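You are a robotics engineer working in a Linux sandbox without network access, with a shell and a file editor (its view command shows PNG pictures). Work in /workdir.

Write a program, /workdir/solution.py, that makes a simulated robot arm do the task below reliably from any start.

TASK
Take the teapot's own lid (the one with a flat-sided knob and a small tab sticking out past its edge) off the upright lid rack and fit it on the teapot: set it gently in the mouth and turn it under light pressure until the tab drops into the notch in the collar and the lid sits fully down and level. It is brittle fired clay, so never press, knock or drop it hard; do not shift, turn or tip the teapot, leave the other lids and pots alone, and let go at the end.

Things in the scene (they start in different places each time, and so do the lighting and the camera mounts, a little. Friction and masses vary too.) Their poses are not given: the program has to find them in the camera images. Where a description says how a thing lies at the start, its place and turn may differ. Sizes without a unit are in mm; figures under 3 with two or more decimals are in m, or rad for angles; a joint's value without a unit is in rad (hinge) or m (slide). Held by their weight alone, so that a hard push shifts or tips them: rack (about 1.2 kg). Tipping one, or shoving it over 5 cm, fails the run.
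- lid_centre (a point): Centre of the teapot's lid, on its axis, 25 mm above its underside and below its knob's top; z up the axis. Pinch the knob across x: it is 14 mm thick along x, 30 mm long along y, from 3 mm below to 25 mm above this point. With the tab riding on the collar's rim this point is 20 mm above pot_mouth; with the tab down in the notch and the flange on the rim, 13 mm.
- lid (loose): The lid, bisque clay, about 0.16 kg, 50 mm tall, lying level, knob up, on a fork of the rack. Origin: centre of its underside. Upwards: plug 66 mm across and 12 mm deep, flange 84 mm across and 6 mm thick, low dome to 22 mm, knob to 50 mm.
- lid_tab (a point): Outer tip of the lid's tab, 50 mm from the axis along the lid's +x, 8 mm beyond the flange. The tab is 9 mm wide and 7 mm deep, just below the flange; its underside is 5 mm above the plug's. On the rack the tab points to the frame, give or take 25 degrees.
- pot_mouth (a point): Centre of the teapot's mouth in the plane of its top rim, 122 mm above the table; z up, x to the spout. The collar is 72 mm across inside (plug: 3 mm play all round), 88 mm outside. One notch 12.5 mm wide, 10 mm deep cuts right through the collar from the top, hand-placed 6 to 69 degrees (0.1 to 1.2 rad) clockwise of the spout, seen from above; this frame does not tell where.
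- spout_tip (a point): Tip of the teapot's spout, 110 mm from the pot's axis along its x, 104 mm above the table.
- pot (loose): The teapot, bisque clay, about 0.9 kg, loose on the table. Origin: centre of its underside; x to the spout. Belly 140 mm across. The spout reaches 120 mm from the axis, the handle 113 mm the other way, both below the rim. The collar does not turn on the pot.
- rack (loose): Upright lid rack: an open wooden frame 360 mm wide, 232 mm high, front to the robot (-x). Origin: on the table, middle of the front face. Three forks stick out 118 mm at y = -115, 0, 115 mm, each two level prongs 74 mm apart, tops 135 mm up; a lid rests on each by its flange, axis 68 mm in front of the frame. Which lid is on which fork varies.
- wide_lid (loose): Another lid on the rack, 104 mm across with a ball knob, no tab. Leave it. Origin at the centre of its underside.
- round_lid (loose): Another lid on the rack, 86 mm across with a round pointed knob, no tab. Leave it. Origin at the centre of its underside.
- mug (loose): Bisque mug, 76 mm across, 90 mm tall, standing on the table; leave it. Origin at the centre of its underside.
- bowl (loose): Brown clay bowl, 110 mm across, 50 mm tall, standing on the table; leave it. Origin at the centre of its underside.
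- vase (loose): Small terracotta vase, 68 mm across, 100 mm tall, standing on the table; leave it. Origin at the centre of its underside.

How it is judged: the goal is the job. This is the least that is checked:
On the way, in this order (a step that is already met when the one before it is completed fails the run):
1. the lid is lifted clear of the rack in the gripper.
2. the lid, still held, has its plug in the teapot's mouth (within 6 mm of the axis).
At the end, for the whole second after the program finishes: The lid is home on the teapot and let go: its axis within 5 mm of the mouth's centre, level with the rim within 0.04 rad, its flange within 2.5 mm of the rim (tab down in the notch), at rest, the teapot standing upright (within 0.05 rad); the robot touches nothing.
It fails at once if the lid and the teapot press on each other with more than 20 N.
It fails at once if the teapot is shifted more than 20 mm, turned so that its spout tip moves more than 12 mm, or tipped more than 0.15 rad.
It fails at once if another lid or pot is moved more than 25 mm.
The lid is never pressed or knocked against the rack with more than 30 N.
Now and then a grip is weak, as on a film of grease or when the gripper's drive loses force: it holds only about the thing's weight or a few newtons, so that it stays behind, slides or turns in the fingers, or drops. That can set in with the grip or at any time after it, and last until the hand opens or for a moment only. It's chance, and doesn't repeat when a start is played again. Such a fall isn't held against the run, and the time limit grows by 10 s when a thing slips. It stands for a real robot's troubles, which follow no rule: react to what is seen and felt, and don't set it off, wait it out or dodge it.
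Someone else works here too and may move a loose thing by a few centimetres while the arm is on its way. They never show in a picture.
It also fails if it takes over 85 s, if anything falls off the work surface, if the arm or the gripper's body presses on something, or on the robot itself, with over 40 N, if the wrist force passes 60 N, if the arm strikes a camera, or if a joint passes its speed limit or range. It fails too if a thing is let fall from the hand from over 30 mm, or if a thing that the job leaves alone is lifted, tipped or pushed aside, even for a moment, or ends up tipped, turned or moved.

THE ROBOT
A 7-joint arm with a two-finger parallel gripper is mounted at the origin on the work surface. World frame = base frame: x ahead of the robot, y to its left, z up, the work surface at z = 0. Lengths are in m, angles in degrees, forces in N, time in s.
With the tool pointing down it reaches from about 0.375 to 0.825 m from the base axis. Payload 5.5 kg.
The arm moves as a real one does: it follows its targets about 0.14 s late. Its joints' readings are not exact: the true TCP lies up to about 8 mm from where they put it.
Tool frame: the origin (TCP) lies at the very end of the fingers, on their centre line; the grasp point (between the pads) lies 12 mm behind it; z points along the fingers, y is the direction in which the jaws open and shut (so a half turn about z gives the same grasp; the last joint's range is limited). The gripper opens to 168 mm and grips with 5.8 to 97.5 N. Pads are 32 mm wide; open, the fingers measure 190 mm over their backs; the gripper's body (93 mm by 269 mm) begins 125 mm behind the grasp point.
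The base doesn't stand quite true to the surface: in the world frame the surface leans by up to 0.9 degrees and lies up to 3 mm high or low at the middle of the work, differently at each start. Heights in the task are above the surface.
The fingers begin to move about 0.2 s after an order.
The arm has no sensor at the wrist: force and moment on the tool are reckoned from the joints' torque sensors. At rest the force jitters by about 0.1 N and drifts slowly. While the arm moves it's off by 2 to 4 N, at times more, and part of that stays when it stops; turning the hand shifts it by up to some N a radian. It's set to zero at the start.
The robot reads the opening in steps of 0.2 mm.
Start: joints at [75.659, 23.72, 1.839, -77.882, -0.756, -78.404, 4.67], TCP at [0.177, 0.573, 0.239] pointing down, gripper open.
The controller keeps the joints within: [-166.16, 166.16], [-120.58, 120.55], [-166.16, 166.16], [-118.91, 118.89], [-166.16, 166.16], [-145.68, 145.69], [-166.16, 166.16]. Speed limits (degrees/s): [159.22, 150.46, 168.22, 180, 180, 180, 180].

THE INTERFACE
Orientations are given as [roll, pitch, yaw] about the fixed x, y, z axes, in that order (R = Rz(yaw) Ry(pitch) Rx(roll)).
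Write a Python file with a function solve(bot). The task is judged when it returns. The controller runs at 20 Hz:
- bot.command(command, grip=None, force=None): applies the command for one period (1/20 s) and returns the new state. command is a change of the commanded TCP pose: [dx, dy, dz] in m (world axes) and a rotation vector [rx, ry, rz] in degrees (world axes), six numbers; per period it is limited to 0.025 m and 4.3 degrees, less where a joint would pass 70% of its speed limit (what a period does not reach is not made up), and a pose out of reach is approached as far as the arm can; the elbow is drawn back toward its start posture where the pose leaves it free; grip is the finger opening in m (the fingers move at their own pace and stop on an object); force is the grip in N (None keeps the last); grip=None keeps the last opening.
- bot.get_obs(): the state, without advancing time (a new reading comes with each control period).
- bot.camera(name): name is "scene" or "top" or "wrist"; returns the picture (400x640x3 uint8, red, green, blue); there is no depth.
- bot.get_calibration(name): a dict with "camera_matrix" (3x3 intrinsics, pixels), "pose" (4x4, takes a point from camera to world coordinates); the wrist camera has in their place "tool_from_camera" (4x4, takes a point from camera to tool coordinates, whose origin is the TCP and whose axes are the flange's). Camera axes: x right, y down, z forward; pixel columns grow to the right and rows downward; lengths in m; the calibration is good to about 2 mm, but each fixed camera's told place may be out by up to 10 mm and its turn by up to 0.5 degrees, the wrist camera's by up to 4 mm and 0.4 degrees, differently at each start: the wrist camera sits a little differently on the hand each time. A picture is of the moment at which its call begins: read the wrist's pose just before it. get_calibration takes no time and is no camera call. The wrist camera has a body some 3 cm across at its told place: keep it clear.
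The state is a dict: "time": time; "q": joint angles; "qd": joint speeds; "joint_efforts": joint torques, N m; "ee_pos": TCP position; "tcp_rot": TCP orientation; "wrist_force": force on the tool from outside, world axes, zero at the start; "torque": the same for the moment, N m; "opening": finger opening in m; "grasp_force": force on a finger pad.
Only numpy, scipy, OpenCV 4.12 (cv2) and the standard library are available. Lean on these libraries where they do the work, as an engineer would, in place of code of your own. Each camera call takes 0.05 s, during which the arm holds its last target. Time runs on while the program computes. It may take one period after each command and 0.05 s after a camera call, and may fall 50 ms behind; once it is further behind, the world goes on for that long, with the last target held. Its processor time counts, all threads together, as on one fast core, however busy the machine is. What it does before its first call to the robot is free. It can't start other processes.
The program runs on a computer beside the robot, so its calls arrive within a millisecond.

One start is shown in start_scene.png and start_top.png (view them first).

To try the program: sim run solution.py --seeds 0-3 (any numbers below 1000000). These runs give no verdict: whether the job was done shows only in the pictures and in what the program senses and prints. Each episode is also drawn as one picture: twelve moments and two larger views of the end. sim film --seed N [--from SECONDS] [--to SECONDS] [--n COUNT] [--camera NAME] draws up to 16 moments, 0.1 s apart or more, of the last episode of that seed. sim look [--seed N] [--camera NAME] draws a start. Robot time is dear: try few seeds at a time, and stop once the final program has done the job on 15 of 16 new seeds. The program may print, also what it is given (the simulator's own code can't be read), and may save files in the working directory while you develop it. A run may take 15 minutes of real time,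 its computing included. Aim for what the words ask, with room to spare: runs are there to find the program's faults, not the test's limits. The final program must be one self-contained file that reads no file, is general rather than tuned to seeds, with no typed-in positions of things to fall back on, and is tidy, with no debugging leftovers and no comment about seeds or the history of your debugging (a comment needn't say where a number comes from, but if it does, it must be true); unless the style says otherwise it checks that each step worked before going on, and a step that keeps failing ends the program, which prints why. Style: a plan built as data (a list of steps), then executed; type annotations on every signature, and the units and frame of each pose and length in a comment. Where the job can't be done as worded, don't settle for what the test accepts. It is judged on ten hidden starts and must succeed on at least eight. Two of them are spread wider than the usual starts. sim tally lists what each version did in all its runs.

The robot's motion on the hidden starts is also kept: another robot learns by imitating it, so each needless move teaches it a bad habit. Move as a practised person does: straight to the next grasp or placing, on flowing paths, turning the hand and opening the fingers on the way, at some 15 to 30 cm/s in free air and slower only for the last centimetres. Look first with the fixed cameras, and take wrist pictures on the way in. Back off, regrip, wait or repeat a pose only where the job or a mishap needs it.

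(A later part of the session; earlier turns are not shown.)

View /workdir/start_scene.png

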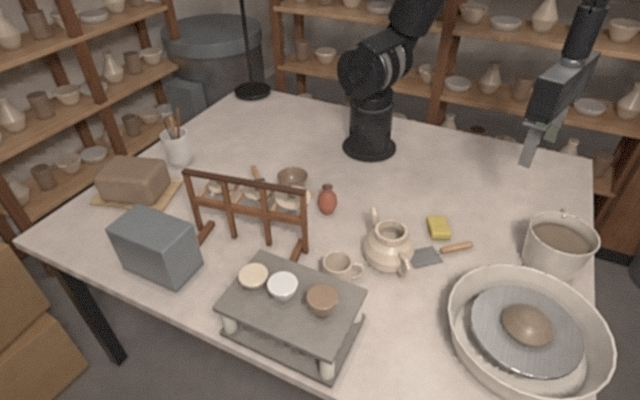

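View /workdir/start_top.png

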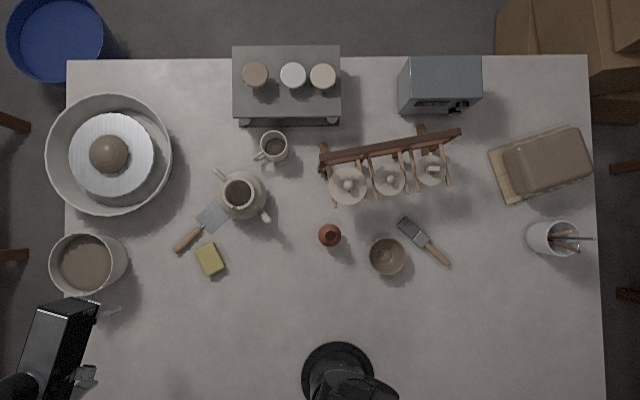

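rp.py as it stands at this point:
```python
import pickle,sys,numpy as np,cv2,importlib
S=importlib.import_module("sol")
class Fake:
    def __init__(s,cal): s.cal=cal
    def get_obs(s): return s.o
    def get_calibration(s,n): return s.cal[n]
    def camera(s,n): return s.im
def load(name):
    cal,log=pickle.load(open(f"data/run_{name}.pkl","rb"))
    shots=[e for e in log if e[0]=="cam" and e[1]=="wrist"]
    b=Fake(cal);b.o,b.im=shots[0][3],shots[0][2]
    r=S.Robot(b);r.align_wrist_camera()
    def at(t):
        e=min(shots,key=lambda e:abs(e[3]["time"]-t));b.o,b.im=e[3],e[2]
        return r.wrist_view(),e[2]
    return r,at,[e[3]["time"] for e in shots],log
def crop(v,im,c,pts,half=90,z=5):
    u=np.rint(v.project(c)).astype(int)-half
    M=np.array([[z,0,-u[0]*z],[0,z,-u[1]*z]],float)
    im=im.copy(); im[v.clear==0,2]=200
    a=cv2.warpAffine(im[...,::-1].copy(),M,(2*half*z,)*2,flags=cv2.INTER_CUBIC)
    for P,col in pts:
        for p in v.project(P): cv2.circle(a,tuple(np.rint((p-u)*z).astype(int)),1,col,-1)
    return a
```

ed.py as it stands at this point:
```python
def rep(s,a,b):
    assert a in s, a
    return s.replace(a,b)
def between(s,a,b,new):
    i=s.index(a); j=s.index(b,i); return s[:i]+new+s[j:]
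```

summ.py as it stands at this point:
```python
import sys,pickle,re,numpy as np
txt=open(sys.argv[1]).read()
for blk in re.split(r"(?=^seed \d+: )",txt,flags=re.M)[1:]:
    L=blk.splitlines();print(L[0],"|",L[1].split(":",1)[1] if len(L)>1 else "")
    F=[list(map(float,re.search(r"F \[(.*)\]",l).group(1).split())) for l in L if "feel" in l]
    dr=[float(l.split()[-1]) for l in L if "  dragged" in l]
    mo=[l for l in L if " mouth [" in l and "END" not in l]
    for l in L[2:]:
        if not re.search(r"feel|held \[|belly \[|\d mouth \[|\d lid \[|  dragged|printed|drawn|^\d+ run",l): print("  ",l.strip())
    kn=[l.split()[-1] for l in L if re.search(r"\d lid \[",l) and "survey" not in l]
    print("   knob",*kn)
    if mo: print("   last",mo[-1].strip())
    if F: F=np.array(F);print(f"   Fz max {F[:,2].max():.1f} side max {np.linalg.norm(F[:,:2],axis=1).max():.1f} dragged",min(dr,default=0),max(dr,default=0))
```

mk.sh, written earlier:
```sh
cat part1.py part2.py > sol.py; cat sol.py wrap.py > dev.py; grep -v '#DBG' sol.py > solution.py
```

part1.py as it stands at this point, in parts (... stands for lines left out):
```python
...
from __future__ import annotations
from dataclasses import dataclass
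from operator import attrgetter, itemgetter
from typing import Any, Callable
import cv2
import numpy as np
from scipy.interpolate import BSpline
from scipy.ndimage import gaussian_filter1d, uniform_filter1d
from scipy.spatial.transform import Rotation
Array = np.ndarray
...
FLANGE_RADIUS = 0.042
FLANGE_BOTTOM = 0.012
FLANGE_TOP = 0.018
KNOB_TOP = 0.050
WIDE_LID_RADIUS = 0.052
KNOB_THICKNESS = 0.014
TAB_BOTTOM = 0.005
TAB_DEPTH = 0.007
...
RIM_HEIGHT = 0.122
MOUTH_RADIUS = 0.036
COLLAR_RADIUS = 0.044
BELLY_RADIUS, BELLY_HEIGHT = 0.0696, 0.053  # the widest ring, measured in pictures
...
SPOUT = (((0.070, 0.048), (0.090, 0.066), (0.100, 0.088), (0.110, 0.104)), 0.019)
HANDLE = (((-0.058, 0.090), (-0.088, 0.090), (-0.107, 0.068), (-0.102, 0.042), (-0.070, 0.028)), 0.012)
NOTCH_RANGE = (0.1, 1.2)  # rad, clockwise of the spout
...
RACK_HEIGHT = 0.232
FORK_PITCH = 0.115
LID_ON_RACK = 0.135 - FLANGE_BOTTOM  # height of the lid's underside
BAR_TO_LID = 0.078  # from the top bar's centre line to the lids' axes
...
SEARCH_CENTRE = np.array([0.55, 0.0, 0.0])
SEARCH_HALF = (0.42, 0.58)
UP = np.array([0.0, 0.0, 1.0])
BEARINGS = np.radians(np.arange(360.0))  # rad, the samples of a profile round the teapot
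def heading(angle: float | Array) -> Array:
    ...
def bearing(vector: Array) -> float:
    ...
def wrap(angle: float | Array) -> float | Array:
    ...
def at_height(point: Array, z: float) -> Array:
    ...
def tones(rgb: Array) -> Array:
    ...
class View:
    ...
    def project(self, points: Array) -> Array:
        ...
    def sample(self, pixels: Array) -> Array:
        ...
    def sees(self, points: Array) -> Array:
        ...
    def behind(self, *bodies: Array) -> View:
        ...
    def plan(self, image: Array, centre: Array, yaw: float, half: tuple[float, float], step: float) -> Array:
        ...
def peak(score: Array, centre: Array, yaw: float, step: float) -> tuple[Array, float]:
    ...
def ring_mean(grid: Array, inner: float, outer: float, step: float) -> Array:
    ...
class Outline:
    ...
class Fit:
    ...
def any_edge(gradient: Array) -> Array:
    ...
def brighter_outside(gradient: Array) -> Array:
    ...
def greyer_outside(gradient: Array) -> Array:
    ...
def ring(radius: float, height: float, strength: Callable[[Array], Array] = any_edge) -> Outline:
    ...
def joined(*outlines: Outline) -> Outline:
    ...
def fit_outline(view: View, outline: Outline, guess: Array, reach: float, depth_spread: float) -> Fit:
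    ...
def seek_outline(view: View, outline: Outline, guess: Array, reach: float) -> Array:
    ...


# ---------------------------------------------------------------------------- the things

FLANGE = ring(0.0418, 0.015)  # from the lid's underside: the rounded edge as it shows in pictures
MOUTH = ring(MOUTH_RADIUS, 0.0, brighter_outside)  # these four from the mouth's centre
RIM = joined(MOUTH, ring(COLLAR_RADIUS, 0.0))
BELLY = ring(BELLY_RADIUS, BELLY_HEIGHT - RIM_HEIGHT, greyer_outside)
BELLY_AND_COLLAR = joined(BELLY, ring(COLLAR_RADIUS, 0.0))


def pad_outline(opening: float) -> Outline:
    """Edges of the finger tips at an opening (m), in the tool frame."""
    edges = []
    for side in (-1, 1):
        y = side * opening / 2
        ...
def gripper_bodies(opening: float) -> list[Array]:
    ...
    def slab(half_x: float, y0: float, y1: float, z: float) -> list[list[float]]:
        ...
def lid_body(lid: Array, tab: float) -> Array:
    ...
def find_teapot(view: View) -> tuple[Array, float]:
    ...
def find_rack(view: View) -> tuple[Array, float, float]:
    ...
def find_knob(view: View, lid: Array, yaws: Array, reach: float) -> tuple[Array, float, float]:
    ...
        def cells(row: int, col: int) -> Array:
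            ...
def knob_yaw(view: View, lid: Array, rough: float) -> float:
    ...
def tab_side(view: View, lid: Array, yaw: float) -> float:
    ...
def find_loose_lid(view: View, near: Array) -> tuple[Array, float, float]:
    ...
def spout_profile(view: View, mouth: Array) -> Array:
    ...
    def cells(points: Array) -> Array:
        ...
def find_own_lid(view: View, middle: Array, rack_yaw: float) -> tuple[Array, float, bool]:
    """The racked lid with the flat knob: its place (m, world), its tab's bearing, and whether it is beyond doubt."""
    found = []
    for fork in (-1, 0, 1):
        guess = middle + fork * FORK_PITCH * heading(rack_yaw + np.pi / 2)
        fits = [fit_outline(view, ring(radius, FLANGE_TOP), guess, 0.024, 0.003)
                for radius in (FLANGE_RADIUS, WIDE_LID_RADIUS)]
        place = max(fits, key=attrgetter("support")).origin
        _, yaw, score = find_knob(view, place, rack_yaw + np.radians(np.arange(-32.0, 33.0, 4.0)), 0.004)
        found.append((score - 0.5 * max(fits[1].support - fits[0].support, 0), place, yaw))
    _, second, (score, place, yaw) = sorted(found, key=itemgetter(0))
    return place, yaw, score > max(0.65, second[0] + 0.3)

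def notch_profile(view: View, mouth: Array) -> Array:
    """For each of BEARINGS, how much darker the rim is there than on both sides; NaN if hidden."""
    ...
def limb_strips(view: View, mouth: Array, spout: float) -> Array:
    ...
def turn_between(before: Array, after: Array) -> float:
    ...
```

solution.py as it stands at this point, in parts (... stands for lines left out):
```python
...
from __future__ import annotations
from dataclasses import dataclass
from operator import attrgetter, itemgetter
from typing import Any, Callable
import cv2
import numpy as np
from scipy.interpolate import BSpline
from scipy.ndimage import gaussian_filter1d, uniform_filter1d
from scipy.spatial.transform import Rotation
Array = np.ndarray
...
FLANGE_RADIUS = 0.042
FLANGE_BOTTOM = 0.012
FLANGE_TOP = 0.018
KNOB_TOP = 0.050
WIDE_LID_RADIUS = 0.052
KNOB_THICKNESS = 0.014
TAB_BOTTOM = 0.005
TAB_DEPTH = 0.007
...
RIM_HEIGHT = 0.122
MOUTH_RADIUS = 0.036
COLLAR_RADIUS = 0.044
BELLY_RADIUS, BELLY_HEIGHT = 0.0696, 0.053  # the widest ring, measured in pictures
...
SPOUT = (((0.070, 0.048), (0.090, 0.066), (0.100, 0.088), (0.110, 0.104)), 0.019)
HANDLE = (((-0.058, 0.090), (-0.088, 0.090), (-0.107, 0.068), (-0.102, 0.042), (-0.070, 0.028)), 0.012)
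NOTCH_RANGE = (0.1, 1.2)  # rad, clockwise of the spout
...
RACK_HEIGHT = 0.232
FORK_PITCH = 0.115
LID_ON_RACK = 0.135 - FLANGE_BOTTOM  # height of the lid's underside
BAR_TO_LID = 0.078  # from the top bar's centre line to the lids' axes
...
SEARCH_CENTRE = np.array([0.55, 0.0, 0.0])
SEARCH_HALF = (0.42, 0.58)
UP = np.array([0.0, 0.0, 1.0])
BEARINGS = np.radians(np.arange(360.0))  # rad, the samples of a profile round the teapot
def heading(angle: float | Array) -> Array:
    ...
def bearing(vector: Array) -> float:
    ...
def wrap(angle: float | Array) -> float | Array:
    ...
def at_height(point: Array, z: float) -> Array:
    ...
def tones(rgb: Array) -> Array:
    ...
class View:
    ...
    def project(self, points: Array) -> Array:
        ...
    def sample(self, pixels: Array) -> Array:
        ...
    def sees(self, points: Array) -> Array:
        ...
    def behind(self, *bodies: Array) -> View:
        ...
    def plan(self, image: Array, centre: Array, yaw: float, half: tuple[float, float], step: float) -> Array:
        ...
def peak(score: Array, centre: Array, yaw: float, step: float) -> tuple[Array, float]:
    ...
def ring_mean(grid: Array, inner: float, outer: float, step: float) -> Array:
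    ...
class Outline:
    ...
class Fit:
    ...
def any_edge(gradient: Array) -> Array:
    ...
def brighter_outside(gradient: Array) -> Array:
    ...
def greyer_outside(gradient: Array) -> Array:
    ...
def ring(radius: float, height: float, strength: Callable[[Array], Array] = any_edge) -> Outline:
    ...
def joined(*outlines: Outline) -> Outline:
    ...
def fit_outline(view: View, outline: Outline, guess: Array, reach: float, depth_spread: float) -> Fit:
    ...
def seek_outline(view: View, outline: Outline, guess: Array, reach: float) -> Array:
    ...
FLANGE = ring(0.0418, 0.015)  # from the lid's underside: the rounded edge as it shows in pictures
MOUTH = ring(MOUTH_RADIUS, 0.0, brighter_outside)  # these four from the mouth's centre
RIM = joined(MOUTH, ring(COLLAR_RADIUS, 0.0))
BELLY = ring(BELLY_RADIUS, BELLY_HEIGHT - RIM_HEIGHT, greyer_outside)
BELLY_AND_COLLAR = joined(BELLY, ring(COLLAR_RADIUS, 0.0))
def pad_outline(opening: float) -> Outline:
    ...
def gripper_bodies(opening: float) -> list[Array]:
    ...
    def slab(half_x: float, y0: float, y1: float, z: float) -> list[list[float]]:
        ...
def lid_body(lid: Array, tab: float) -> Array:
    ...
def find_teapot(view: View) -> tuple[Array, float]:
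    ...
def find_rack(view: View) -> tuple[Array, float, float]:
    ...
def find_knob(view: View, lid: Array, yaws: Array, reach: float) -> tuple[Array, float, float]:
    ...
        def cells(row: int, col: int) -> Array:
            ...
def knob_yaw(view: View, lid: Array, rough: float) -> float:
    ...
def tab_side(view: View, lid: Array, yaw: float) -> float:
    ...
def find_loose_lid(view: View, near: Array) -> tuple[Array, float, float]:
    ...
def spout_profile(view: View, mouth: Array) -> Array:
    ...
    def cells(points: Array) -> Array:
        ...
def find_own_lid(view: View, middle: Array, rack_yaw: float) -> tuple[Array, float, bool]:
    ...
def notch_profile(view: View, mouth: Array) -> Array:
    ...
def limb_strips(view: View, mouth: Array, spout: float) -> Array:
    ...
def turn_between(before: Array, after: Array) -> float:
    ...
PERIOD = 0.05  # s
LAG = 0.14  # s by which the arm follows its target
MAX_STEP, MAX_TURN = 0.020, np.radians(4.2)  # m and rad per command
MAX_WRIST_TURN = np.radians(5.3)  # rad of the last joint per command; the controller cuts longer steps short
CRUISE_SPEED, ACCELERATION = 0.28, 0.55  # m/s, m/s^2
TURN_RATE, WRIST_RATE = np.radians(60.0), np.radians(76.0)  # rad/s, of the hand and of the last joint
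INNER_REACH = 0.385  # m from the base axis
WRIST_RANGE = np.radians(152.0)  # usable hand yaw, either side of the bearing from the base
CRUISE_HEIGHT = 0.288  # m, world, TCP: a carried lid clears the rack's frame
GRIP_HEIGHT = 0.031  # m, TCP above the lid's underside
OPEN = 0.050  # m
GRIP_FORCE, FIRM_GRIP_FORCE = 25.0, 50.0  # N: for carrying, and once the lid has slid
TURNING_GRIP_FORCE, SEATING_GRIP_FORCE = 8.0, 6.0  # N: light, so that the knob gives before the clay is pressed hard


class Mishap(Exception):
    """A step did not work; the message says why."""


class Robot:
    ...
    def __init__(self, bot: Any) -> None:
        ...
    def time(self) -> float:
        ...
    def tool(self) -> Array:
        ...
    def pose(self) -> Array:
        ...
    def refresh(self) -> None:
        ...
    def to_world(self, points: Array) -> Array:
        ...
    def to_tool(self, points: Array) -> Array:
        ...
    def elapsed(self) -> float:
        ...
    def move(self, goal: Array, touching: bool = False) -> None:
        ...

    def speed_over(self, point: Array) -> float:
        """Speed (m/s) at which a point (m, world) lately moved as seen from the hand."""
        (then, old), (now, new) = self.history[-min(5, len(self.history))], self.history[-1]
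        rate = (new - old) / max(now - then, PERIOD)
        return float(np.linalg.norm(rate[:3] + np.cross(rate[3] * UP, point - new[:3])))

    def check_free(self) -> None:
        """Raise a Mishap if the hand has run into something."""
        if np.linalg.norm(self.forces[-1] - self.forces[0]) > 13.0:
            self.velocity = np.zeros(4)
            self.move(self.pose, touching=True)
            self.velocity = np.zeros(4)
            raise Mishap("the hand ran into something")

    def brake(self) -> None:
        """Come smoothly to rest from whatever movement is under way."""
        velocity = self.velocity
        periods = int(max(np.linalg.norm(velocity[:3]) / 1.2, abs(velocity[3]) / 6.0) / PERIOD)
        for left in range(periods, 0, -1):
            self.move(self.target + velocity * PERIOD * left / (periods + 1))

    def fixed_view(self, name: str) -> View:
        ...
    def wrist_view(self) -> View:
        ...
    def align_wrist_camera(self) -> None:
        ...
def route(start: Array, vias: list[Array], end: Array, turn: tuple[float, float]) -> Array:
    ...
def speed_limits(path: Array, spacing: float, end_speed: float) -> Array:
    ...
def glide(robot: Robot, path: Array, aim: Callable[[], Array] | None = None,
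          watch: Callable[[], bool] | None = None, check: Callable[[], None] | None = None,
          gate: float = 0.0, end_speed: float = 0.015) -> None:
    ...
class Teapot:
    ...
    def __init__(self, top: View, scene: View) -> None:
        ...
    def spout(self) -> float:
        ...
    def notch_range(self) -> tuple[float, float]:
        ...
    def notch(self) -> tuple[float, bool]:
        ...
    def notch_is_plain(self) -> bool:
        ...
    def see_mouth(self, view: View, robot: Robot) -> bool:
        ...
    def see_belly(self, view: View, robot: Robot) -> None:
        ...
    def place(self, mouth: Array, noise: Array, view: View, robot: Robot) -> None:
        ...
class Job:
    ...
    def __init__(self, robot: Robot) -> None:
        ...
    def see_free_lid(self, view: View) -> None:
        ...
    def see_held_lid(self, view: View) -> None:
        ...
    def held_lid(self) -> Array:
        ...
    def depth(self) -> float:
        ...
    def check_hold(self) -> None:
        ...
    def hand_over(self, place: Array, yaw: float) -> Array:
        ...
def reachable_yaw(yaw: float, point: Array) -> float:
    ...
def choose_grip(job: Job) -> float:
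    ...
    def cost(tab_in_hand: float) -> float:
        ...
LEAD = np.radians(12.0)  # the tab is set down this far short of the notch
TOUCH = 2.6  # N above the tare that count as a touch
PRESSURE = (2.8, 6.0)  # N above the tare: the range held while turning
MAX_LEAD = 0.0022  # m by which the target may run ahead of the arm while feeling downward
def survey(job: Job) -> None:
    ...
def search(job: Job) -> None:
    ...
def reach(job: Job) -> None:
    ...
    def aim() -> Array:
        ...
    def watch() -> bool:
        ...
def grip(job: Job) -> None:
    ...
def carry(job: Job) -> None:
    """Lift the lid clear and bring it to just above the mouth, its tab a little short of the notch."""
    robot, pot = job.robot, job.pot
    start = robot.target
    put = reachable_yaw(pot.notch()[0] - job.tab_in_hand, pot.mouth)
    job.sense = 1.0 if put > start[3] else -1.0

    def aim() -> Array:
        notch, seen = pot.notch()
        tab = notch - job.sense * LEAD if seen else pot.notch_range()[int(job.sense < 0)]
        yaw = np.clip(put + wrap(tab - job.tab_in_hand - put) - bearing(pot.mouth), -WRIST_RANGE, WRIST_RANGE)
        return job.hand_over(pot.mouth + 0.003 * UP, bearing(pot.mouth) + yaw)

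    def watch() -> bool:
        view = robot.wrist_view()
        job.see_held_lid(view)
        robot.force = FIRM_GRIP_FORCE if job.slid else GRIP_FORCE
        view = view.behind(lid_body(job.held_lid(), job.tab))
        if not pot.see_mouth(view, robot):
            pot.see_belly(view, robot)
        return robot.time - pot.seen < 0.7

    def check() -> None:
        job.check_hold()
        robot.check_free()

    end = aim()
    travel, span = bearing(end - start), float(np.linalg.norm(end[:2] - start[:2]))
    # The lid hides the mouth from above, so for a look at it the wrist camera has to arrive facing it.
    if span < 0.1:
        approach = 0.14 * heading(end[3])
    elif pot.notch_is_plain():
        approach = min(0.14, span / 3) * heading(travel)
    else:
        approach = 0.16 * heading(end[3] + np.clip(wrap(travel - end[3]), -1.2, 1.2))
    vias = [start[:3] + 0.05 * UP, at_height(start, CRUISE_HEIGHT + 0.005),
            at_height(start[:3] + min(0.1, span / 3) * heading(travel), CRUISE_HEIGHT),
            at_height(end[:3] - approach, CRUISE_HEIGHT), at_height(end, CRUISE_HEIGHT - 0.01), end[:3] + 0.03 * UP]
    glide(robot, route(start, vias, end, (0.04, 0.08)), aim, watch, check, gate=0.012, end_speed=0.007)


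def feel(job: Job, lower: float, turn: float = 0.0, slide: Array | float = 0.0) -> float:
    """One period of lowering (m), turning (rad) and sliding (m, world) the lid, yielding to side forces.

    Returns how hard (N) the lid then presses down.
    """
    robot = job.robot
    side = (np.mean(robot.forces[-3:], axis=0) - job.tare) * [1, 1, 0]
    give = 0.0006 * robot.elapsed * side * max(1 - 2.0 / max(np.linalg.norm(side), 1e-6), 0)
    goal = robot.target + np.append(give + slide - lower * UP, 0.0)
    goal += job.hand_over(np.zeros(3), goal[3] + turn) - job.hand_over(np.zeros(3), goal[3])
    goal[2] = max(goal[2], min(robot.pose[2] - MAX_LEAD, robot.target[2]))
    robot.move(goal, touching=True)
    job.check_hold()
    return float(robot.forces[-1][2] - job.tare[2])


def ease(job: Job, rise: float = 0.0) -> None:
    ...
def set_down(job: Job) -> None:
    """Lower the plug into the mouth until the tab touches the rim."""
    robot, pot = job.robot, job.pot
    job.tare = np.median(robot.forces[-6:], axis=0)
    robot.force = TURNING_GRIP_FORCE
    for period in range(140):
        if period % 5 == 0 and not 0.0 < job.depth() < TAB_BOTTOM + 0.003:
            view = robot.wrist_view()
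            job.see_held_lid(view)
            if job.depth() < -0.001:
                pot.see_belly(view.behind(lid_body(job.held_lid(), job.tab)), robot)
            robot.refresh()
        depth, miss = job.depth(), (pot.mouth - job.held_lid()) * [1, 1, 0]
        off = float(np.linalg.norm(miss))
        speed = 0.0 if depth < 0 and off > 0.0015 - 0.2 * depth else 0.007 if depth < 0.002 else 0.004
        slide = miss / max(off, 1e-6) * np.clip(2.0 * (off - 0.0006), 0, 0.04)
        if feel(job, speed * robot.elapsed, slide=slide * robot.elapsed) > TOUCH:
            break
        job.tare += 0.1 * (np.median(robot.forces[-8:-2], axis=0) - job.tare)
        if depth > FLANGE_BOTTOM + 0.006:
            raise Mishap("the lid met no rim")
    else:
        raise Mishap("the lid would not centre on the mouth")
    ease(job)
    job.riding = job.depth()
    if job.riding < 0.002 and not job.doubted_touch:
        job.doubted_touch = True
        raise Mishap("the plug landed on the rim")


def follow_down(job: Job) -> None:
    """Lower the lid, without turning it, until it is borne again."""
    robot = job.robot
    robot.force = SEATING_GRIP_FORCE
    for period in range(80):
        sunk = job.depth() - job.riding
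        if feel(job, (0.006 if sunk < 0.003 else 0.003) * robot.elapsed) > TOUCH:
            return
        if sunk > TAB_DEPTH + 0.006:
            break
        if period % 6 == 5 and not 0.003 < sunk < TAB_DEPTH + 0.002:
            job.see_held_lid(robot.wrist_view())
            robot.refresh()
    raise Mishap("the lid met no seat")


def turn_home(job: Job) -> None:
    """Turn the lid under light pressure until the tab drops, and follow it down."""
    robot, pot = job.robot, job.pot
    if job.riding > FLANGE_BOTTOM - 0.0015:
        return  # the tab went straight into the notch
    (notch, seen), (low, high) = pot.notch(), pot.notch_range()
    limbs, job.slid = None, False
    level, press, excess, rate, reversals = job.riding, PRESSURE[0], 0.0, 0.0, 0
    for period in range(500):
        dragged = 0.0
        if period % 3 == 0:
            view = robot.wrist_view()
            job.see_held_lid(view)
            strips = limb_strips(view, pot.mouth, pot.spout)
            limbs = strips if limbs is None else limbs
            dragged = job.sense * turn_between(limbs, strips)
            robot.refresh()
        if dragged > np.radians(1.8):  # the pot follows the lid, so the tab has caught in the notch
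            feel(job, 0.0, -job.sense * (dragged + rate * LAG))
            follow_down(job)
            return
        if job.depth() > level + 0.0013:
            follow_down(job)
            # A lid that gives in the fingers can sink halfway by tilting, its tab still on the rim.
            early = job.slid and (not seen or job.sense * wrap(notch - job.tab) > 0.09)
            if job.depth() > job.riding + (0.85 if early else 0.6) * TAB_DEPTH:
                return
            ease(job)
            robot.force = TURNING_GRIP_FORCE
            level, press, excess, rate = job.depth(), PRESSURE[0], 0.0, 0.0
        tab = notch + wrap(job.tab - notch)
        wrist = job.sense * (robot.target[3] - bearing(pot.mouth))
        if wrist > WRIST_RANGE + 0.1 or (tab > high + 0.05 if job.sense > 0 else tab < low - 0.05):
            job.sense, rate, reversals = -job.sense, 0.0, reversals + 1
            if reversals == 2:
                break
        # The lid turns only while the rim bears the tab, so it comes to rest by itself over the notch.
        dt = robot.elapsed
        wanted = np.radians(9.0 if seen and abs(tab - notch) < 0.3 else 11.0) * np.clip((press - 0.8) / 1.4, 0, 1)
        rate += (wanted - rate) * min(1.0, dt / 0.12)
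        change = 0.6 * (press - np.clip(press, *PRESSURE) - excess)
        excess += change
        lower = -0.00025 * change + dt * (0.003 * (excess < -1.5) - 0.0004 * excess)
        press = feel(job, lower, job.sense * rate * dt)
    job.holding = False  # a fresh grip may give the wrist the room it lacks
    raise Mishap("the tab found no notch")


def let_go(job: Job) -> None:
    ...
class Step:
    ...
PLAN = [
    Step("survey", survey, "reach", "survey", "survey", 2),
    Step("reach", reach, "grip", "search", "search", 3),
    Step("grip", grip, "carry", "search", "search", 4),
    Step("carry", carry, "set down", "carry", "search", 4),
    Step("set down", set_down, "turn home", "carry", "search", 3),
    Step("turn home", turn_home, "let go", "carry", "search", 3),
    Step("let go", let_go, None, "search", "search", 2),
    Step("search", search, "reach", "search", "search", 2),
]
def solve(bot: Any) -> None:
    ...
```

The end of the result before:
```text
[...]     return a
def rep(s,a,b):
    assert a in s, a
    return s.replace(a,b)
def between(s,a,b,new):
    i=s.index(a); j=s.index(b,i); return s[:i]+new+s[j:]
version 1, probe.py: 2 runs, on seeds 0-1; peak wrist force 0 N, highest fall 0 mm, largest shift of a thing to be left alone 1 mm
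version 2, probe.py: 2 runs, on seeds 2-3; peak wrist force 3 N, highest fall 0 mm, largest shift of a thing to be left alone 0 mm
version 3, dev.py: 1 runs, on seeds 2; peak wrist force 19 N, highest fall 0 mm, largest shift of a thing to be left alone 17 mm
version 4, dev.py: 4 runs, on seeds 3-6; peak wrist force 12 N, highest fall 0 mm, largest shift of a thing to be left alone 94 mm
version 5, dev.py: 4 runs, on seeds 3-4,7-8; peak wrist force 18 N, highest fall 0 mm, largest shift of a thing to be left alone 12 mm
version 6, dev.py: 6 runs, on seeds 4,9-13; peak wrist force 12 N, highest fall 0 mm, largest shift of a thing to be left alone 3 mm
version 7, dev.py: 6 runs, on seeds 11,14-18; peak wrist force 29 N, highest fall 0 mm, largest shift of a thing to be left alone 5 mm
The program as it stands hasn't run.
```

```bash
cd /workdir && sed -n 275,418p part2.py; cat t10.py
```

```text
        return True

    def see_belly(self, view: View, robot: Robot) -> None:
        """Follow the pot by its belly, which still shows when the carried lid hides the mouth."""
        if np.linalg.norm((view.pose[:3, 3] - self.mouth)[:2]) > 0.14:
            return
        guess = seek_outline(view, BELLY, self.mouth, 0.05)
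        guess = self.mouth if np.linalg.norm(guess - self.mouth) < 0.004 else guess
        fit = fit_outline(view, BELLY_AND_COLLAR, guess, 0.004, 0.004)
        print(f"{robot.time:.2f}    belly {((fit.origin - self.mouth) * 1e3).round(1)} sup {fit.support:.2f} seen {fit.seen:.2f} doubt {(self.doubt*1e3).round(1)}")  #DBG
        if fit.support > 0.6 and view.sees(fit.origin + BELLY.points).mean() > 0.45:
            self.place(fit.origin, np.array([0.0016, 0.0016, 0.001]), view, robot)

    def place(self, mouth: Array, noise: Array, view: View, robot: Robot) -> None:
        """Blend in a sighting of the mouth whose standard deviation, at rest, is `noise` (m).

        Movement blurs a picture, and the arm's own error changes as it travels. A pot that
        someone has moved may have been turned as well.
        """
        camera = view.pose[:3, 3]
        noise = noise + robot.speed_over(mouth) * np.array([0.008, 0.008, 0.016])
        self.doubt = np.hypot(self.doubt, 0.006 * np.linalg.norm(camera - self.seen_from))
        shift = float(np.linalg.norm((mouth - self.mouth)[:2]))
        if shift > 0.003 + 2 * np.hypot(self.doubt[0], noise[0]):
            self.doubt[:2] = shift
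            turns = np.arange(-60, 61)  # degrees
            votes = spout_profile(view, mouth)[(np.argmax(self.spout_votes) + turns) % 360]
            turn = int(turns[np.argmax(votes)]) if votes.max() > votes[56:65].max() + 0.05 else 0
            print(f"{robot.time:.2f} POT MOVED {((mouth - self.mouth) * 1e3).round(1)} turn {turn}")  #DBG
            self.spout_votes, self.notch_sum, self.notch_weight = (
                0.15 * np.roll(evidence, turn) for evidence in (self.spout_votes, self.notch_sum, self.notch_weight))
        gain = self.doubt ** 2 / (self.doubt ** 2 + noise ** 2)
        self.mouth, self.doubt = self.mouth + gain * (mouth - self.mouth), self.doubt * np.sqrt(1 - gain)
        self.seen, self.seen_from = robot.time, camera


class Job:
    """The robot and what it knows. Places are in m, world unless marked; angles in rad."""

    def __init__(self, robot: Robot) -> None:
        self.robot = robot
        self.home = robot.target.copy()  # hand pose at the start, out of the top camera's way
        self.pot: Teapot
        self.rack, self.rack_yaw = np.zeros(3), 0.0  # the middle fork's lid, and the rack's yaw
        self.lid, self.tab = np.zeros(3), 0.0  # centre of the lid's underside, and the tab's bearing
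        self.lid_seen = -np.inf  # s
        self.rest = np.zeros(3)  # where the lid was last picked up
        self.own_lid = False  # whether the knob has shown that this is the teapot's lid
        self.holding = False
        self.held = np.zeros(3)  # m, tool: centre of the held lid's underside
        self.held_fits: list[Array] = []  # m, tool: its sightings since it last slipped
        self.slid = False  # whether it has slid in the fingers during this step
        self.tab_in_hand = 0.0  # the held tab's bearing less the hand's yaw
        self.sense = 1.0  # +1 to turn the lid home anticlockwise, -1 clockwise
        self.tare = np.zeros(3)  # N, world: the force reading just before the lid touched the pot
        self.doubted_touch = False  # whether a touch has been taken for the plug on the rim
        self.riding = 0.0  # m: depth() with the tab on the rim

    def see_free_lid(self, view: View) -> None:
        """Update the lying lid's pose from a wrist picture."""
        if view.sees(self.lid + FLANGE.points).mean() < 0.45:
            return
        fit = fit_outline(view, FLANGE, seek_outline(view, FLANGE, self.lid, 0.05), 0.003, 0.005)
        if fit.support < 0.6 or fit.seen < 0.45:
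            return
        if view.sees(fit.origin + KNOB_TOP * UP + 0.016 * heading(BEARINGS[::30])).mean() > 0.7:
            _, tab, score = find_knob(view, fit.origin, self.tab + np.radians(np.arange(-30.0, 31.0, 5.0)), 0.003)
            print(f"{self.robot.time:.2f} lid {fit.origin.round(4)} sup {fit.support:.2f} seen {fit.seen:.2f} tab {np.degrees(knob_yaw(view, fit.origin, tab)):.1f} knob {score:.2f}")  #DBG
            if score > 0.55:
                self.own_lid = True
                self.tab += 0.6 * (knob_yaw(view, fit.origin, tab) - self.tab)
        self.lid, self.lid_seen = fit.origin, self.robot.time

    def see_held_lid(self, view: View) -> None:
        """Update where the lid sits in the hand from a wrist picture."""
        guess = self.held_lid()
        fit = fit_outline(view, FLANGE, guess, 0.005, 0.005)
        print(f"{self.robot.time:.2f} held {(self.robot.to_tool(fit.origin)*1e3).round(1)} sup {fit.support:.2f} open {self.robot.state['opening']:.4f} F {self.robot.state['grasp_force']:.1f}")  #DBG
        if fit.support < 0.55:
            return
        self.held_fits.append(self.robot.to_tool(fit.origin))
        slips = np.linalg.norm((np.array(self.held_fits[-2:]) - self.held) / [0.002, 0.002, 0.003], axis=1)
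        if len(self.held_fits) > 1 and (slips.min() > 1 or slips[-1] > 1.8):
            print(f"{self.robot.time:.2f} SLID")  #DBG
            self.held_fits, self.slid = self.held_fits[-1:], True
        self.held = np.median(self.held_fits, axis=0)

    def held_lid(self) -> Array:
        """Centre of the held lid's underside."""
        return self.robot.to_world(self.held)

    def depth(self) -> float:
        """How far (m) the held lid's underside is below the rim."""
        return float(self.pot.mouth[2] - self.held_lid()[2])

    def check_hold(self) -> None:
        """Raise a Mishap if the knob is no longer between the fingers."""
        if self.robot.state["opening"] < KNOB_THICKNESS - 0.004:
            self.holding = False
            raise Mishap("the lid slipped out of the fingers")
        self.lid, self.tab = self.held_lid(), self.robot.pose[3] + self.tab_in_hand

    def hand_over(self, place: Array, yaw: float) -> Array:
        """The hand pose with this yaw that puts the held lid's underside at `place`."""
        offset = self.held[0] * heading(yaw) + self.held[1] * heading(yaw - np.pi / 2) - self.held[2] * UP
        return np.append(place - offset, yaw)


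def reachable_yaw(yaw: float, point: Array) -> float:
    """The yaw, give or take whole turns, nearest the middle of the wrist's range over `point` (m, world)."""
    return bearing(point) + float(wrap(yaw - bearing(point)))


def choose_grip(job: Job) -> float:
    """The tab's bearing less the hand's yaw, for the better of the two grips on the knob.

    The better one leaves the wrist room to find the notch, needs little turning and, if the
    notch has yet to be seen well, lets the wrist camera face the teapot on the way there.
    """
    notch, seen = job.pot.notch()
    travel = bearing(job.pot.mouth - job.lid)

    def cost(tab_in_hand: float) -> float:
        take = reachable_yaw(job.tab - tab_in_hand, job.lid)
        put = reachable_yaw(notch - tab_in_hand, job.pot.mouth)
        strain = (max(abs(take - bearing(job.lid)) + 0.1 - WRIST_RANGE, 0)
                  + max(abs(put - bearing(job.pot.mouth)) + (0.25 if seen else 0.65) - WRIST_RANGE, 0))
        blind = max(abs(wrap(put - travel)) - np.radians(100), 0)
        return 50 * strain + (0.5 if job.pot.notch_is_plain() else 3.0) * blind + abs(put - take) + 0.3 * abs(take - job.robot.target[3])

    return min((-np.pi / 2, np.pi / 2), key=cost)


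# ---------------------------------------------------------------------------- steps

LEAD = np.radians(12.0)  # the tab is set down this far short of the notch
TOUCH = 2.6  # N above the tare that count as a touch
PRESSURE = (2.8, 6.0)  # N above the tare: the range held while turning
MAX_LEAD = 0.0022  # m by which the target may run ahead of the arm while feeling downward


def survey(job: Job) -> None:
    """Find the teapot, its notch and the lid with the fixed cameras."""
    robot = job.robot
from rp import *
from sol import *
np.set_printoptions(precision=1,suppress=True,linewidth=200,floatmode="fixed")
BE=ring(BELLY_RADIUS,BELLY_HEIGHT-RIM_HEIGHT);CO=ring(.044,0)
out=[]
for n,m,t0,t1 in(("d5c557",[.553,.297,.127],9.1,10.7),("7ebf70",[.4625,.181,.1255],8.9,11)):
    r,at,ts,log=load(n);m=np.array(m);print(n,r.mount[:3,3])
    for t in ts:
        if t0<t<t1:
            v,im=at(t);y=r.pose[3];h=r.to_world(np.array([0,0,.0305]))
            v=v.behind(lid_body(h,y+np.pi/2),lid_body(h,y-np.pi/2))
            fs=[fit_outline(v,o,m,.005,d) for o,d in((BE,.005),(BELLY,.005),(CO,.0003),(BELLY_AND_COLLAR,.005))]
            print(f"{t:.2f} hand {(h-m)*1e3}",*[f"|{(f.origin-m)*1e3} {f.support:.2f}" for f in fs]); last=(v,im,fs,h)
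    v,im,fs,h=last;v.clear[:]=1
    out.append(crop(v,im,m-.04*UP,[(fs[0].origin+BE.points,(0,0,255)),(fs[0].origin+CO.points,(255,0,0)),(h+FLANGE.points,(0,160,0))],115,4))
cv2.imwrite("pics/v.png",np.hstack(out))
```

```bash
cd /workdir && python3 t10.py; ls *.txt; ls -t data | head -20
```

```text
d5c557 [ 0.1 -0.0 -0.2]
9.19 hand [  5.9 -11.7 106.0] |[ 0.8  1.2 -1.2] 0.91 |[ 0.6  0.9 -0.7] 0.84 |[0.0 0.0 0.0] 0.00 |[ 0.8  1.1 -1.3] 0.82
9.39 hand [ 6.4 -0.2 70.5] |[ 0.2 -0.9 -3.5] 0.88 |[-0.1 -1.3 -0.4] 0.71 |[-4.1  3.4  1.0] 0.75 |[ 0.3 -1.0 -4.3] 0.77
9.59 hand [ 4.7  0.7 39.1] |[-0.0 -0.9 -1.2] 0.86 |[-0.1 -1.1 -0.3] 0.80 |[0.0 0.0 0.0] 0.00 |[ 0.2 -1.0 -3.0] 0.77
9.79 hand [ 2.0  3.4 18.4] |[-0.0 -1.3 -2.5] 0.88 |[-0.3 -1.1 -0.4] 0.86 |[-3.5  3.7  1.0] 0.64 |[ 0.1 -1.5 -3.0] 0.73
9.99 hand [1.6 2.6 7.8] |[ 0.2 -1.3 -2.2] 0.90 |[-0.1 -2.2  0.0] 0.80 |[-2.4  5.0  1.1] 1.00 |[ 0.3 -1.9 -3.6] 0.78
10.19 hand [1.7 1.2 2.3] |[ 0.1 -1.7 -2.5] 0.94 |[-0.1 -1.3  0.4] 0.77 |[0.0 0.0 0.0] 0.00 |[ 0.2 -1.8 -2.7] 0.86
7ebf70 [ 0.1 -0.0 -0.2]
8.97 hand [  4.9  -8.8 114.8] |[1.3 0.9 0.2] 0.94 |[-0.7  0.5 -0.3] 0.79 |[-0.5  0.1 -0.1] 0.91 |[ 0.4  0.1 -4.8] 0.84
9.18 hand [ 3.6 -0.1 85.6] |[ 1.3  0.9 -0.3] 0.94 |[-0.4  0.1  0.3] 0.86 |[-0.5 -0.0 -0.1] 0.83 |[ 0.9  0.5 -3.5] 0.74
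9.38 hand [ 0.9  0.4 48.7] |[1.2 0.2 0.7] 0.94 |[-0.3 -0.2 -0.6] 0.76 |[-1.9 -0.5 -0.1] 0.83 |[ 0.9  0.2 -1.8] 0.79
9.57 hand [ 1.3  0.3 27.1] |[1.2 0.2 0.7] 0.94 |[ 2.4  0.3 -0.8] 0.68 |[-2.3 -0.7 -0.2] 0.81 |[1.0 0.3 0.0] 0.74
9.78 hand [ 0.3 -0.4 12.8] |[ 1.0 -0.0  0.0] 0.90 |[-0.4 -0.6  0.9] 0.73 |[ 4.2 -3.2  1.0] 0.96 |[ 0.6 -0.1 -2.6] 0.77
9.97 hand [ 0.5 -0.8  5.6] |[ 1.0 -0.2 -0.4] 0.83 |[-0.5 -0.6  0.8] 0.64 |[ 3.6 -3.3  0.9] 0.92 |[ 0.6 -0.3 -2.6] 0.75
10.18 hand [ 0.1 -0.4  1.5] |[1.1 0.2 0.8] 0.86 |[ 2.0 -0.1 -2.8] 0.64 |[ 3.0 -2.3  0.7] 1.00 |[0.9 0.3 0.6] 0.72
10.32 hand [-0.0 -0.4 -0.4] |[1.0 0.2 0.7] 0.83 |[ 1.9 -0.3 -2.8] 0.64 |[ 2.6 -2.2  0.6] 1.00 |[ 0.8  0.2 -0.1] 0.74
10.62 hand [-0.4 -0.4 -3.0] |[ 1.0 -0.1  0.4] 0.91 |[-0.5 -0.7 -0.3] 0.66 |[0.0 0.0 0.0] 0.00 |[ 0.8 -0.1 -1.0] 0.83
10.93 hand [-1.1 -0.7 -5.0] |[ 0.8 -0.5 -1.6] 0.84 |[-0.6 -0.7  0.1] 0.67 |[0.0 0.0 0.0] 0.00 |[ 0.7 -0.5 -1.9] 0.84
out.txt
run_7ebf70.pkl
run_790729.pkl
run_eff8ba.pkl
run_d5c557.pkl
run_4a0eb3.pkl
run_2a1738.pkl
belly.pkl
run_b7aaa4.pkl
run_b22056.pkl
run_532473.pkl
run_4c9258.pkl
run_6026e2.pkl
run_34438c.pkl
run_9b27b5.pkl
run_ccf207.pkl
run_132e28.pkl
run_de8d96.pkl
run_d87116.pkl
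fly0.pkl
start1.pkl
```

```bash
cd /workdir && cat > t11.py <<'E'
from rp import *
from sol import *
import glob
np.set_printoptions(precision=1,suppress=True,linewidth=200,floatmode="fixed")
BE=ring(BELLY_RADIUS,BELLY_HEIGHT-RIM_HEIGHT)
for f in sorted(glob.glob("data/run_*.pkl")):
    n=f[9:15]; r,at,ts,log=load(n)
    cm=[e[3] for e in log if e[0]=="cmd"]
    held=[o for o in cm if o["opening"]<0.016]
    last=held[-1]; tl=last["time"]
    m=np.array(last["ee_pos"])+[0,0,-0.0305+0.012]
    fs=[]
    for t in ts:
        if t<tl and t>held[0]["time"]+2:
            v,im=at(t);y=r.pose[3];h=r.to_world(np.array([0,0,.0305]))
            if not(0.002<(h-m)[2]<0.06 and np.linalg.norm((h-m)[:2])<.02): continue
            hf=fit_outline(v,FLANGE,h,.005,.005)
            v=v.behind(lid_body(h,y+np.pi/2),lid_body(h,y-np.pi/2))
            f=fit_outline(v,BE,m,.005,.005); fs.append([*((f.origin-m)*1e3),f.support*100,f.seen*100,r.to_tool(hf.origin)[2]*1e3])
    fs=np.array(fs); 
    if len(fs): print(n,len(fs),"mean",fs.mean(0),"sd",fs.std(0),"min",fs.min(0)[3:5])
E
python3 t11.py
```

```text
132e28 7 mean [ 0.4 -0.2 -1.5 95.5 59.2 32.3] sd [0.1 0.1 0.4 2.4 3.2 1.2] min [92.9 53.3]
2a1738 4 mean [ 0.5  1.8 -4.3 94.6 56.1 30.4] sd [0.0 0.1 0.4 0.8 1.2 0.2] min [94.0 54.4]
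34438c 5 mean [-1.4 -1.2 -0.5 89.4 58.4 32.7] sd [0.1 0.1 0.4 1.5 3.3 0.6] min [87.7 54.4]
4a0eb3 5 mean [-1.7 -0.9 -0.9 93.4 56.9 32.4] sd [0.0 0.0 0.1 0.9 1.1 1.0] min [92.3 55.6]
4c9258 7 mean [-1.0  0.1  0.3 90.3 57.6 31.4] sd [0.2 0.1 0.2 4.6 2.3 1.0] min [80.8 54.4]
532473 6 mean [-2.4 -1.6  1.1 91.6 57.4 31.6] sd [0.1 0.1 0.3 1.4 1.0 0.4] min [90.4 55.6]
6026e2 7 mean [-1.1 -1.1  0.0 94.2 57.1 31.8] sd [0.1 0.1 0.3 1.5 1.6 0.3] min [92.2 54.4]
790729 5 mean [-1.3  0.3 -0.9 90.1 57.3 31.2] sd [0.1 0.0 0.4 3.1 4.0 0.2] min [86.0 52.2]
7ebf70 8 mean [ 0.5  0.5 -1.1 91.3 56.9 33.0] sd [0.1 0.1 0.7 3.8 2.6 0.4] min [84.3 54.4]
9b27b5 6 mean [-0.4  0.6  1.7 89.1 58.9 27.2] sd [0.1 0.1 0.6 4.3 3.3 1.2] min [84.0 55.6]
b22056 4 mean [-1.6 -0.6 -2.2 92.1 56.1 33.2] sd [0.1 0.1 0.2 1.3 1.0 1.0] min [90.2 54.4]
b7aaa4 3 mean [-1.8 -0.0 -6.4 88.8 58.9 32.4] sd [0.0 0.1 0.7 2.6 2.4 0.1] min [85.7 56.7]
ccf207 6 mean [ 0.8 -0.2 -0.2 93.1 59.6 31.1] sd [0.0 0.1 0.2 1.7 3.5 0.2] min [90.2 54.4]
d5c557 2 mean [-2.3 -0.4 -5.2 75.2 56.1 31.1] sd [0.0 0.2 1.4 5.2 0.6 0.1] min [70.0 55.6]
d87116 6 mean [-0.8 -1.6  3.6 81.0 56.7 24.0] sd [0.1 0.2 1.1 4.6 1.3 0.6] min [74.0 54.4]
de8d96 6 mean [ 0.2 -0.2 -0.2 87.5 59.3 31.4] sd [0.1 0.1 0.4 2.7 4.2 0.6] min [82.1 53.3]
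eff8ba 4 mean [-1.1  0.2 -0.9 94.4 58.1 29.8] sd [0.0 0.2 0.2 2.8 3.5 0.2] min [89.5 54.4]
```

```bash
cd /workdir && cat > e1.py <<'E'
from ed import *
a=open("part1.py").read(); s=open("part2.py").read()
a=rep(a,'''BELLY = ring(BELLY_RADIUS, BELLY_HEIGHT - RIM_HEIGHT, greyer_outside)
BELLY_AND_COLLAR = joined(BELLY, ring(COLLAR_RADIUS, 0.0))
''','''BELLY = ring(BELLY_RADIUS, BELLY_HEIGHT - RIM_HEIGHT)
BELLY_ON_TABLE = ring(BELLY_RADIUS, BELLY_HEIGHT - RIM_HEIGHT, greyer_outside)
''')
a=rep(a,"second[0] + 0.3)\n\ndef","second[0] + 0.3)\n\n\ndef")
s=between(s,"        guess = seek_outline(view, BELLY,","    def place(",'''        guess = seek_outline(view, BELLY_ON_TABLE, self.mouth, 0.05)
        guess = self.mouth if np.linalg.norm(guess - self.mouth) < 0.004 else guess
        fit = fit_outline(view, BELLY, guess, 0.005, 0.005)
        print(f"{robot.time:.2f}    belly {((fit.origin - self.mouth) * 1e3).round(1)} sup {fit.support:.2f} seen {fit.seen:.2f} doubt {(self.doubt*1e3).round(1)}")  #DBG
        if fit.support > 0.65 and fit.seen > 0.45:
            self.place(fit.origin, np.array([0.0008, 0.0008, 0.0015]), view, robot)

''')
s=rep(s,"np.hypot(self.doubt, 0.006 * np.linalg.norm(camera - self.seen_from))","np.hypot(self.doubt, 0.0005 + 0.008 * np.linalg.norm(camera - self.seen_from))")
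s=rep(s,"noise + robot.speed_over(mouth) * np.array([0.008, 0.008, 0.016])","noise + robot.speed_over(mouth) * np.array([0.012, 0.012, 0.02])")
s=between(s,"    def check_free(","    def brake(",'''    def check_free(self) -> None:
        """If the hand has run into something, draw back from it and raise a Mishap."""
        push = self.forces[-1] - self.forces[0]
        if np.linalg.norm(push) > BUMP:
            clear = self.pose + np.append(0.005 * push / np.linalg.norm(push), 0.0)
            for _ in range(5):
                self.move(clear, touching=True)
            self.forces = self.forces[-1:]
            raise Mishap("the hand ran into something")

''')
s=rep(s,'''TURNING_GRIP_FORCE, SEATING_GRIP_FORCE = 8.0, 6.0  # N: light, so that the knob gives before the clay is pressed hard
''','''TURNING_GRIP_FORCE = 12.0  # N: keeps the lid level while only its tab is borne
LIGHT_GRIP_FORCE = 6.5  # N: for lowering, so that the knob slides before the clay is pressed hard
BUMP = 10.0  # N: a rise of the wrist force that means a collision in free air
''')
s=rep(s,"job.hand_over(pot.mouth + 0.003 * UP,","job.hand_over(pot.mouth + 0.007 * UP,")
s=rep(s,'''        robot.force = FIRM_GRIP_FORCE if job.slid else GRIP_FORCE
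''','')
s=rep(s,'''        job.check_hold()
        robot.check_free()
''','''        job.check_hold()
        arriving = np.linalg.norm(job.lid - pot.mouth) < 0.035
        robot.force = LIGHT_GRIP_FORCE if arriving else FIRM_GRIP_FORCE if job.slid else GRIP_FORCE
        robot.check_free()
''')
s=rep(s,"gate=0.012, end_speed=0.007)","gate=0.008, end_speed=0.012)")
s=rep(s,'''    robot.force = TURNING_GRIP_FORCE
    for period in range(140):''','''    for period in range(160):''')
s=rep(s,'''        speed = 0.0 if depth < 0 and off > 0.0015 - 0.2 * depth else 0.007 if depth < 0.002 else 0.004
''','''        centred = depth > 0 or off < 0.0015 - 0.15 * depth
        speed = centred * np.interp(depth, [-0.006, -0.003, 0.001, 0.003], [0.012, 0.007, 0.007, 0.004])
''')
s=rep(s,"job.riding < 0.002 and","job.riding < 0.0012 and")
s=between(s,"    robot.force = SEATING_GRIP_FORCE\n","        if sunk > TAB_DEPTH + 0.006",'''    for period in range(80):
        sunk = job.depth() - job.riding
        press = feel(job, (0.006 if sunk < 0.003 else 0.003) * robot.elapsed)
        if press > (TOUCH if robot.force == LIGHT_GRIP_FORCE else PRESSURE[1]):
            return
        if sunk > 0.002 and press < 0.5 * TOUCH:
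            robot.force = LIGHT_GRIP_FORCE
''')
s=rep(s,"    limbs, job.slid = None, False\n","    limbs, job.slid, robot.force = None, False, TURNING_GRIP_FORCE\n")
open("part1.py","w").write(a); open("part2.py","w").write(s)
E
python3 e1.py && sh mk.sh && sim run dev.py --seeds 14,15,18,4 > out.txt; python3 summ.py out.txt
```

```text
seed 14: ran (17.27 s, 0.07 s of it while the program computed) |  {'wrist_N': 8.38, 'joint_speed': 0.3}
   LOG 2a1738
   survey [0.5966 0.1582 0.1208] spout 140 notch 105.74336443544986 True lid [ 0.5117 -0.2767  0.1226] 23.0 mount [ 0.0697 -0.0257 -0.2367]
   TOUCH depth 5.8
   DOWN sunk 1.4
   DOWN sunk 6.7
   END rose -1.3 sup 0.98 lid-mouth [  0.2   0.3 -13.8] knob along tab 2.0 -0.11 tab-notch 1.9 side 0
   The lid is home after 15.9 s.
   knob 0.88 0.91 0.94 0.78 0.56 0.71 0.78 0.80
   last 7.72 mouth [0.6035 0.1553 0.1243] sup 0.93 seen 0.68 notch 105 0.341 w 0.88 -> 105.4 True spout 140
   Fz max 9.3 side max 2.9 dragged 0.0 1.0
seed 15: ran (16.42 s, 0.07 s of it while the program computed) |  {'wrist_N': 12.1, 'joint_speed': 0.49}
   LOG d5c557
   survey [0.5496 0.2933 0.1213] spout 240 notch 204.67510063040575 True lid [ 0.5435 -0.3377  0.1232] -14.0 mount [ 0.0703 -0.0211 -0.2344]
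   TOUCH depth 5.1
   DOWN sunk 6.3
   END rose 2.1 sup 0.98 lid-mouth [ 0.7  1.9 -9.3] knob along tab -0.0 0.86 tab-notch 3.6 side 0
   The lid is home after 15.1 s.
   knob 0.70 0.52 0.18 0.41 0.43 0.42
   last 8.57 mouth [0.557  0.3015 0.1206] sup 0.78 seen 0.70 notch 62 0.020 w 0.45 -> 204.3 True spout 240
   Fz max 11.1 side max 4.2 dragged -0.0 -0.0
seed 18: ran (16.52 s, 0.07 s of it while the program computed) |  {'wrist_N': 3.81, 'joint_speed': 0.36}
   LOG 7ebf70
   survey [0.4609 0.18   0.1207] spout 256 notch 198.74314179382853 True lid [0.5326 0.0064 0.1234] 3.0000000000000004 mount [ 0.0702 -0.0256 -0.2343]
   TOUCH depth 5.8
   DOWN sunk 5.1
   END rose -0.2 sup 0.93 lid-mouth [  1.1   0.9 -11.1] knob along tab 2.0 0.76 tab-notch -1.6 side 0
   The lid is home after 15.2 s.
   knob 0.87 0.84 0.85 0.82 0.46 -0.13 0.14 0.52
   last 8.78 mouth [0.462  0.181  0.1233] sup 0.94 seen 0.56 notch 108 0.017 w 0.94 -> 225.2 True spout 252
   Fz max 5.7 side max 2.6 dragged 0.0 0.0
seed 4: ran (16.88 s, 0.08 s of it while the program computed) |  {'wrist_N': 9.7, 'joint_speed': 0.5}
   LOG 4c9258
   survey [0.5929 0.2803 0.1213] spout 232 notch 220.48694797136585 True lid [ 0.5005 -0.292   0.124 ] -29.000000000000004 mount [ 0.0697 -0.0249 -0.2401]
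   TOUCH depth 6.9
   DOWN sunk 5.9
   END rose 0.2 sup 0.92 lid-mouth [  0.5   1.1 -12.7] knob along tab 0.0 0.83 tab-notch 1.3 side -180
   The lid is home after 15.5 s.
   knob 0.81 0.81 -0.20 -0.14
   last 8.33 mouth [0.601  0.2839 0.1266] sup 0.91 seen 1.00 notch 225 0.123 w 0.93 -> 223.5 True spout 232
   Fz max 12.2 side max 2.7 dragged -0.0 -0.0
```

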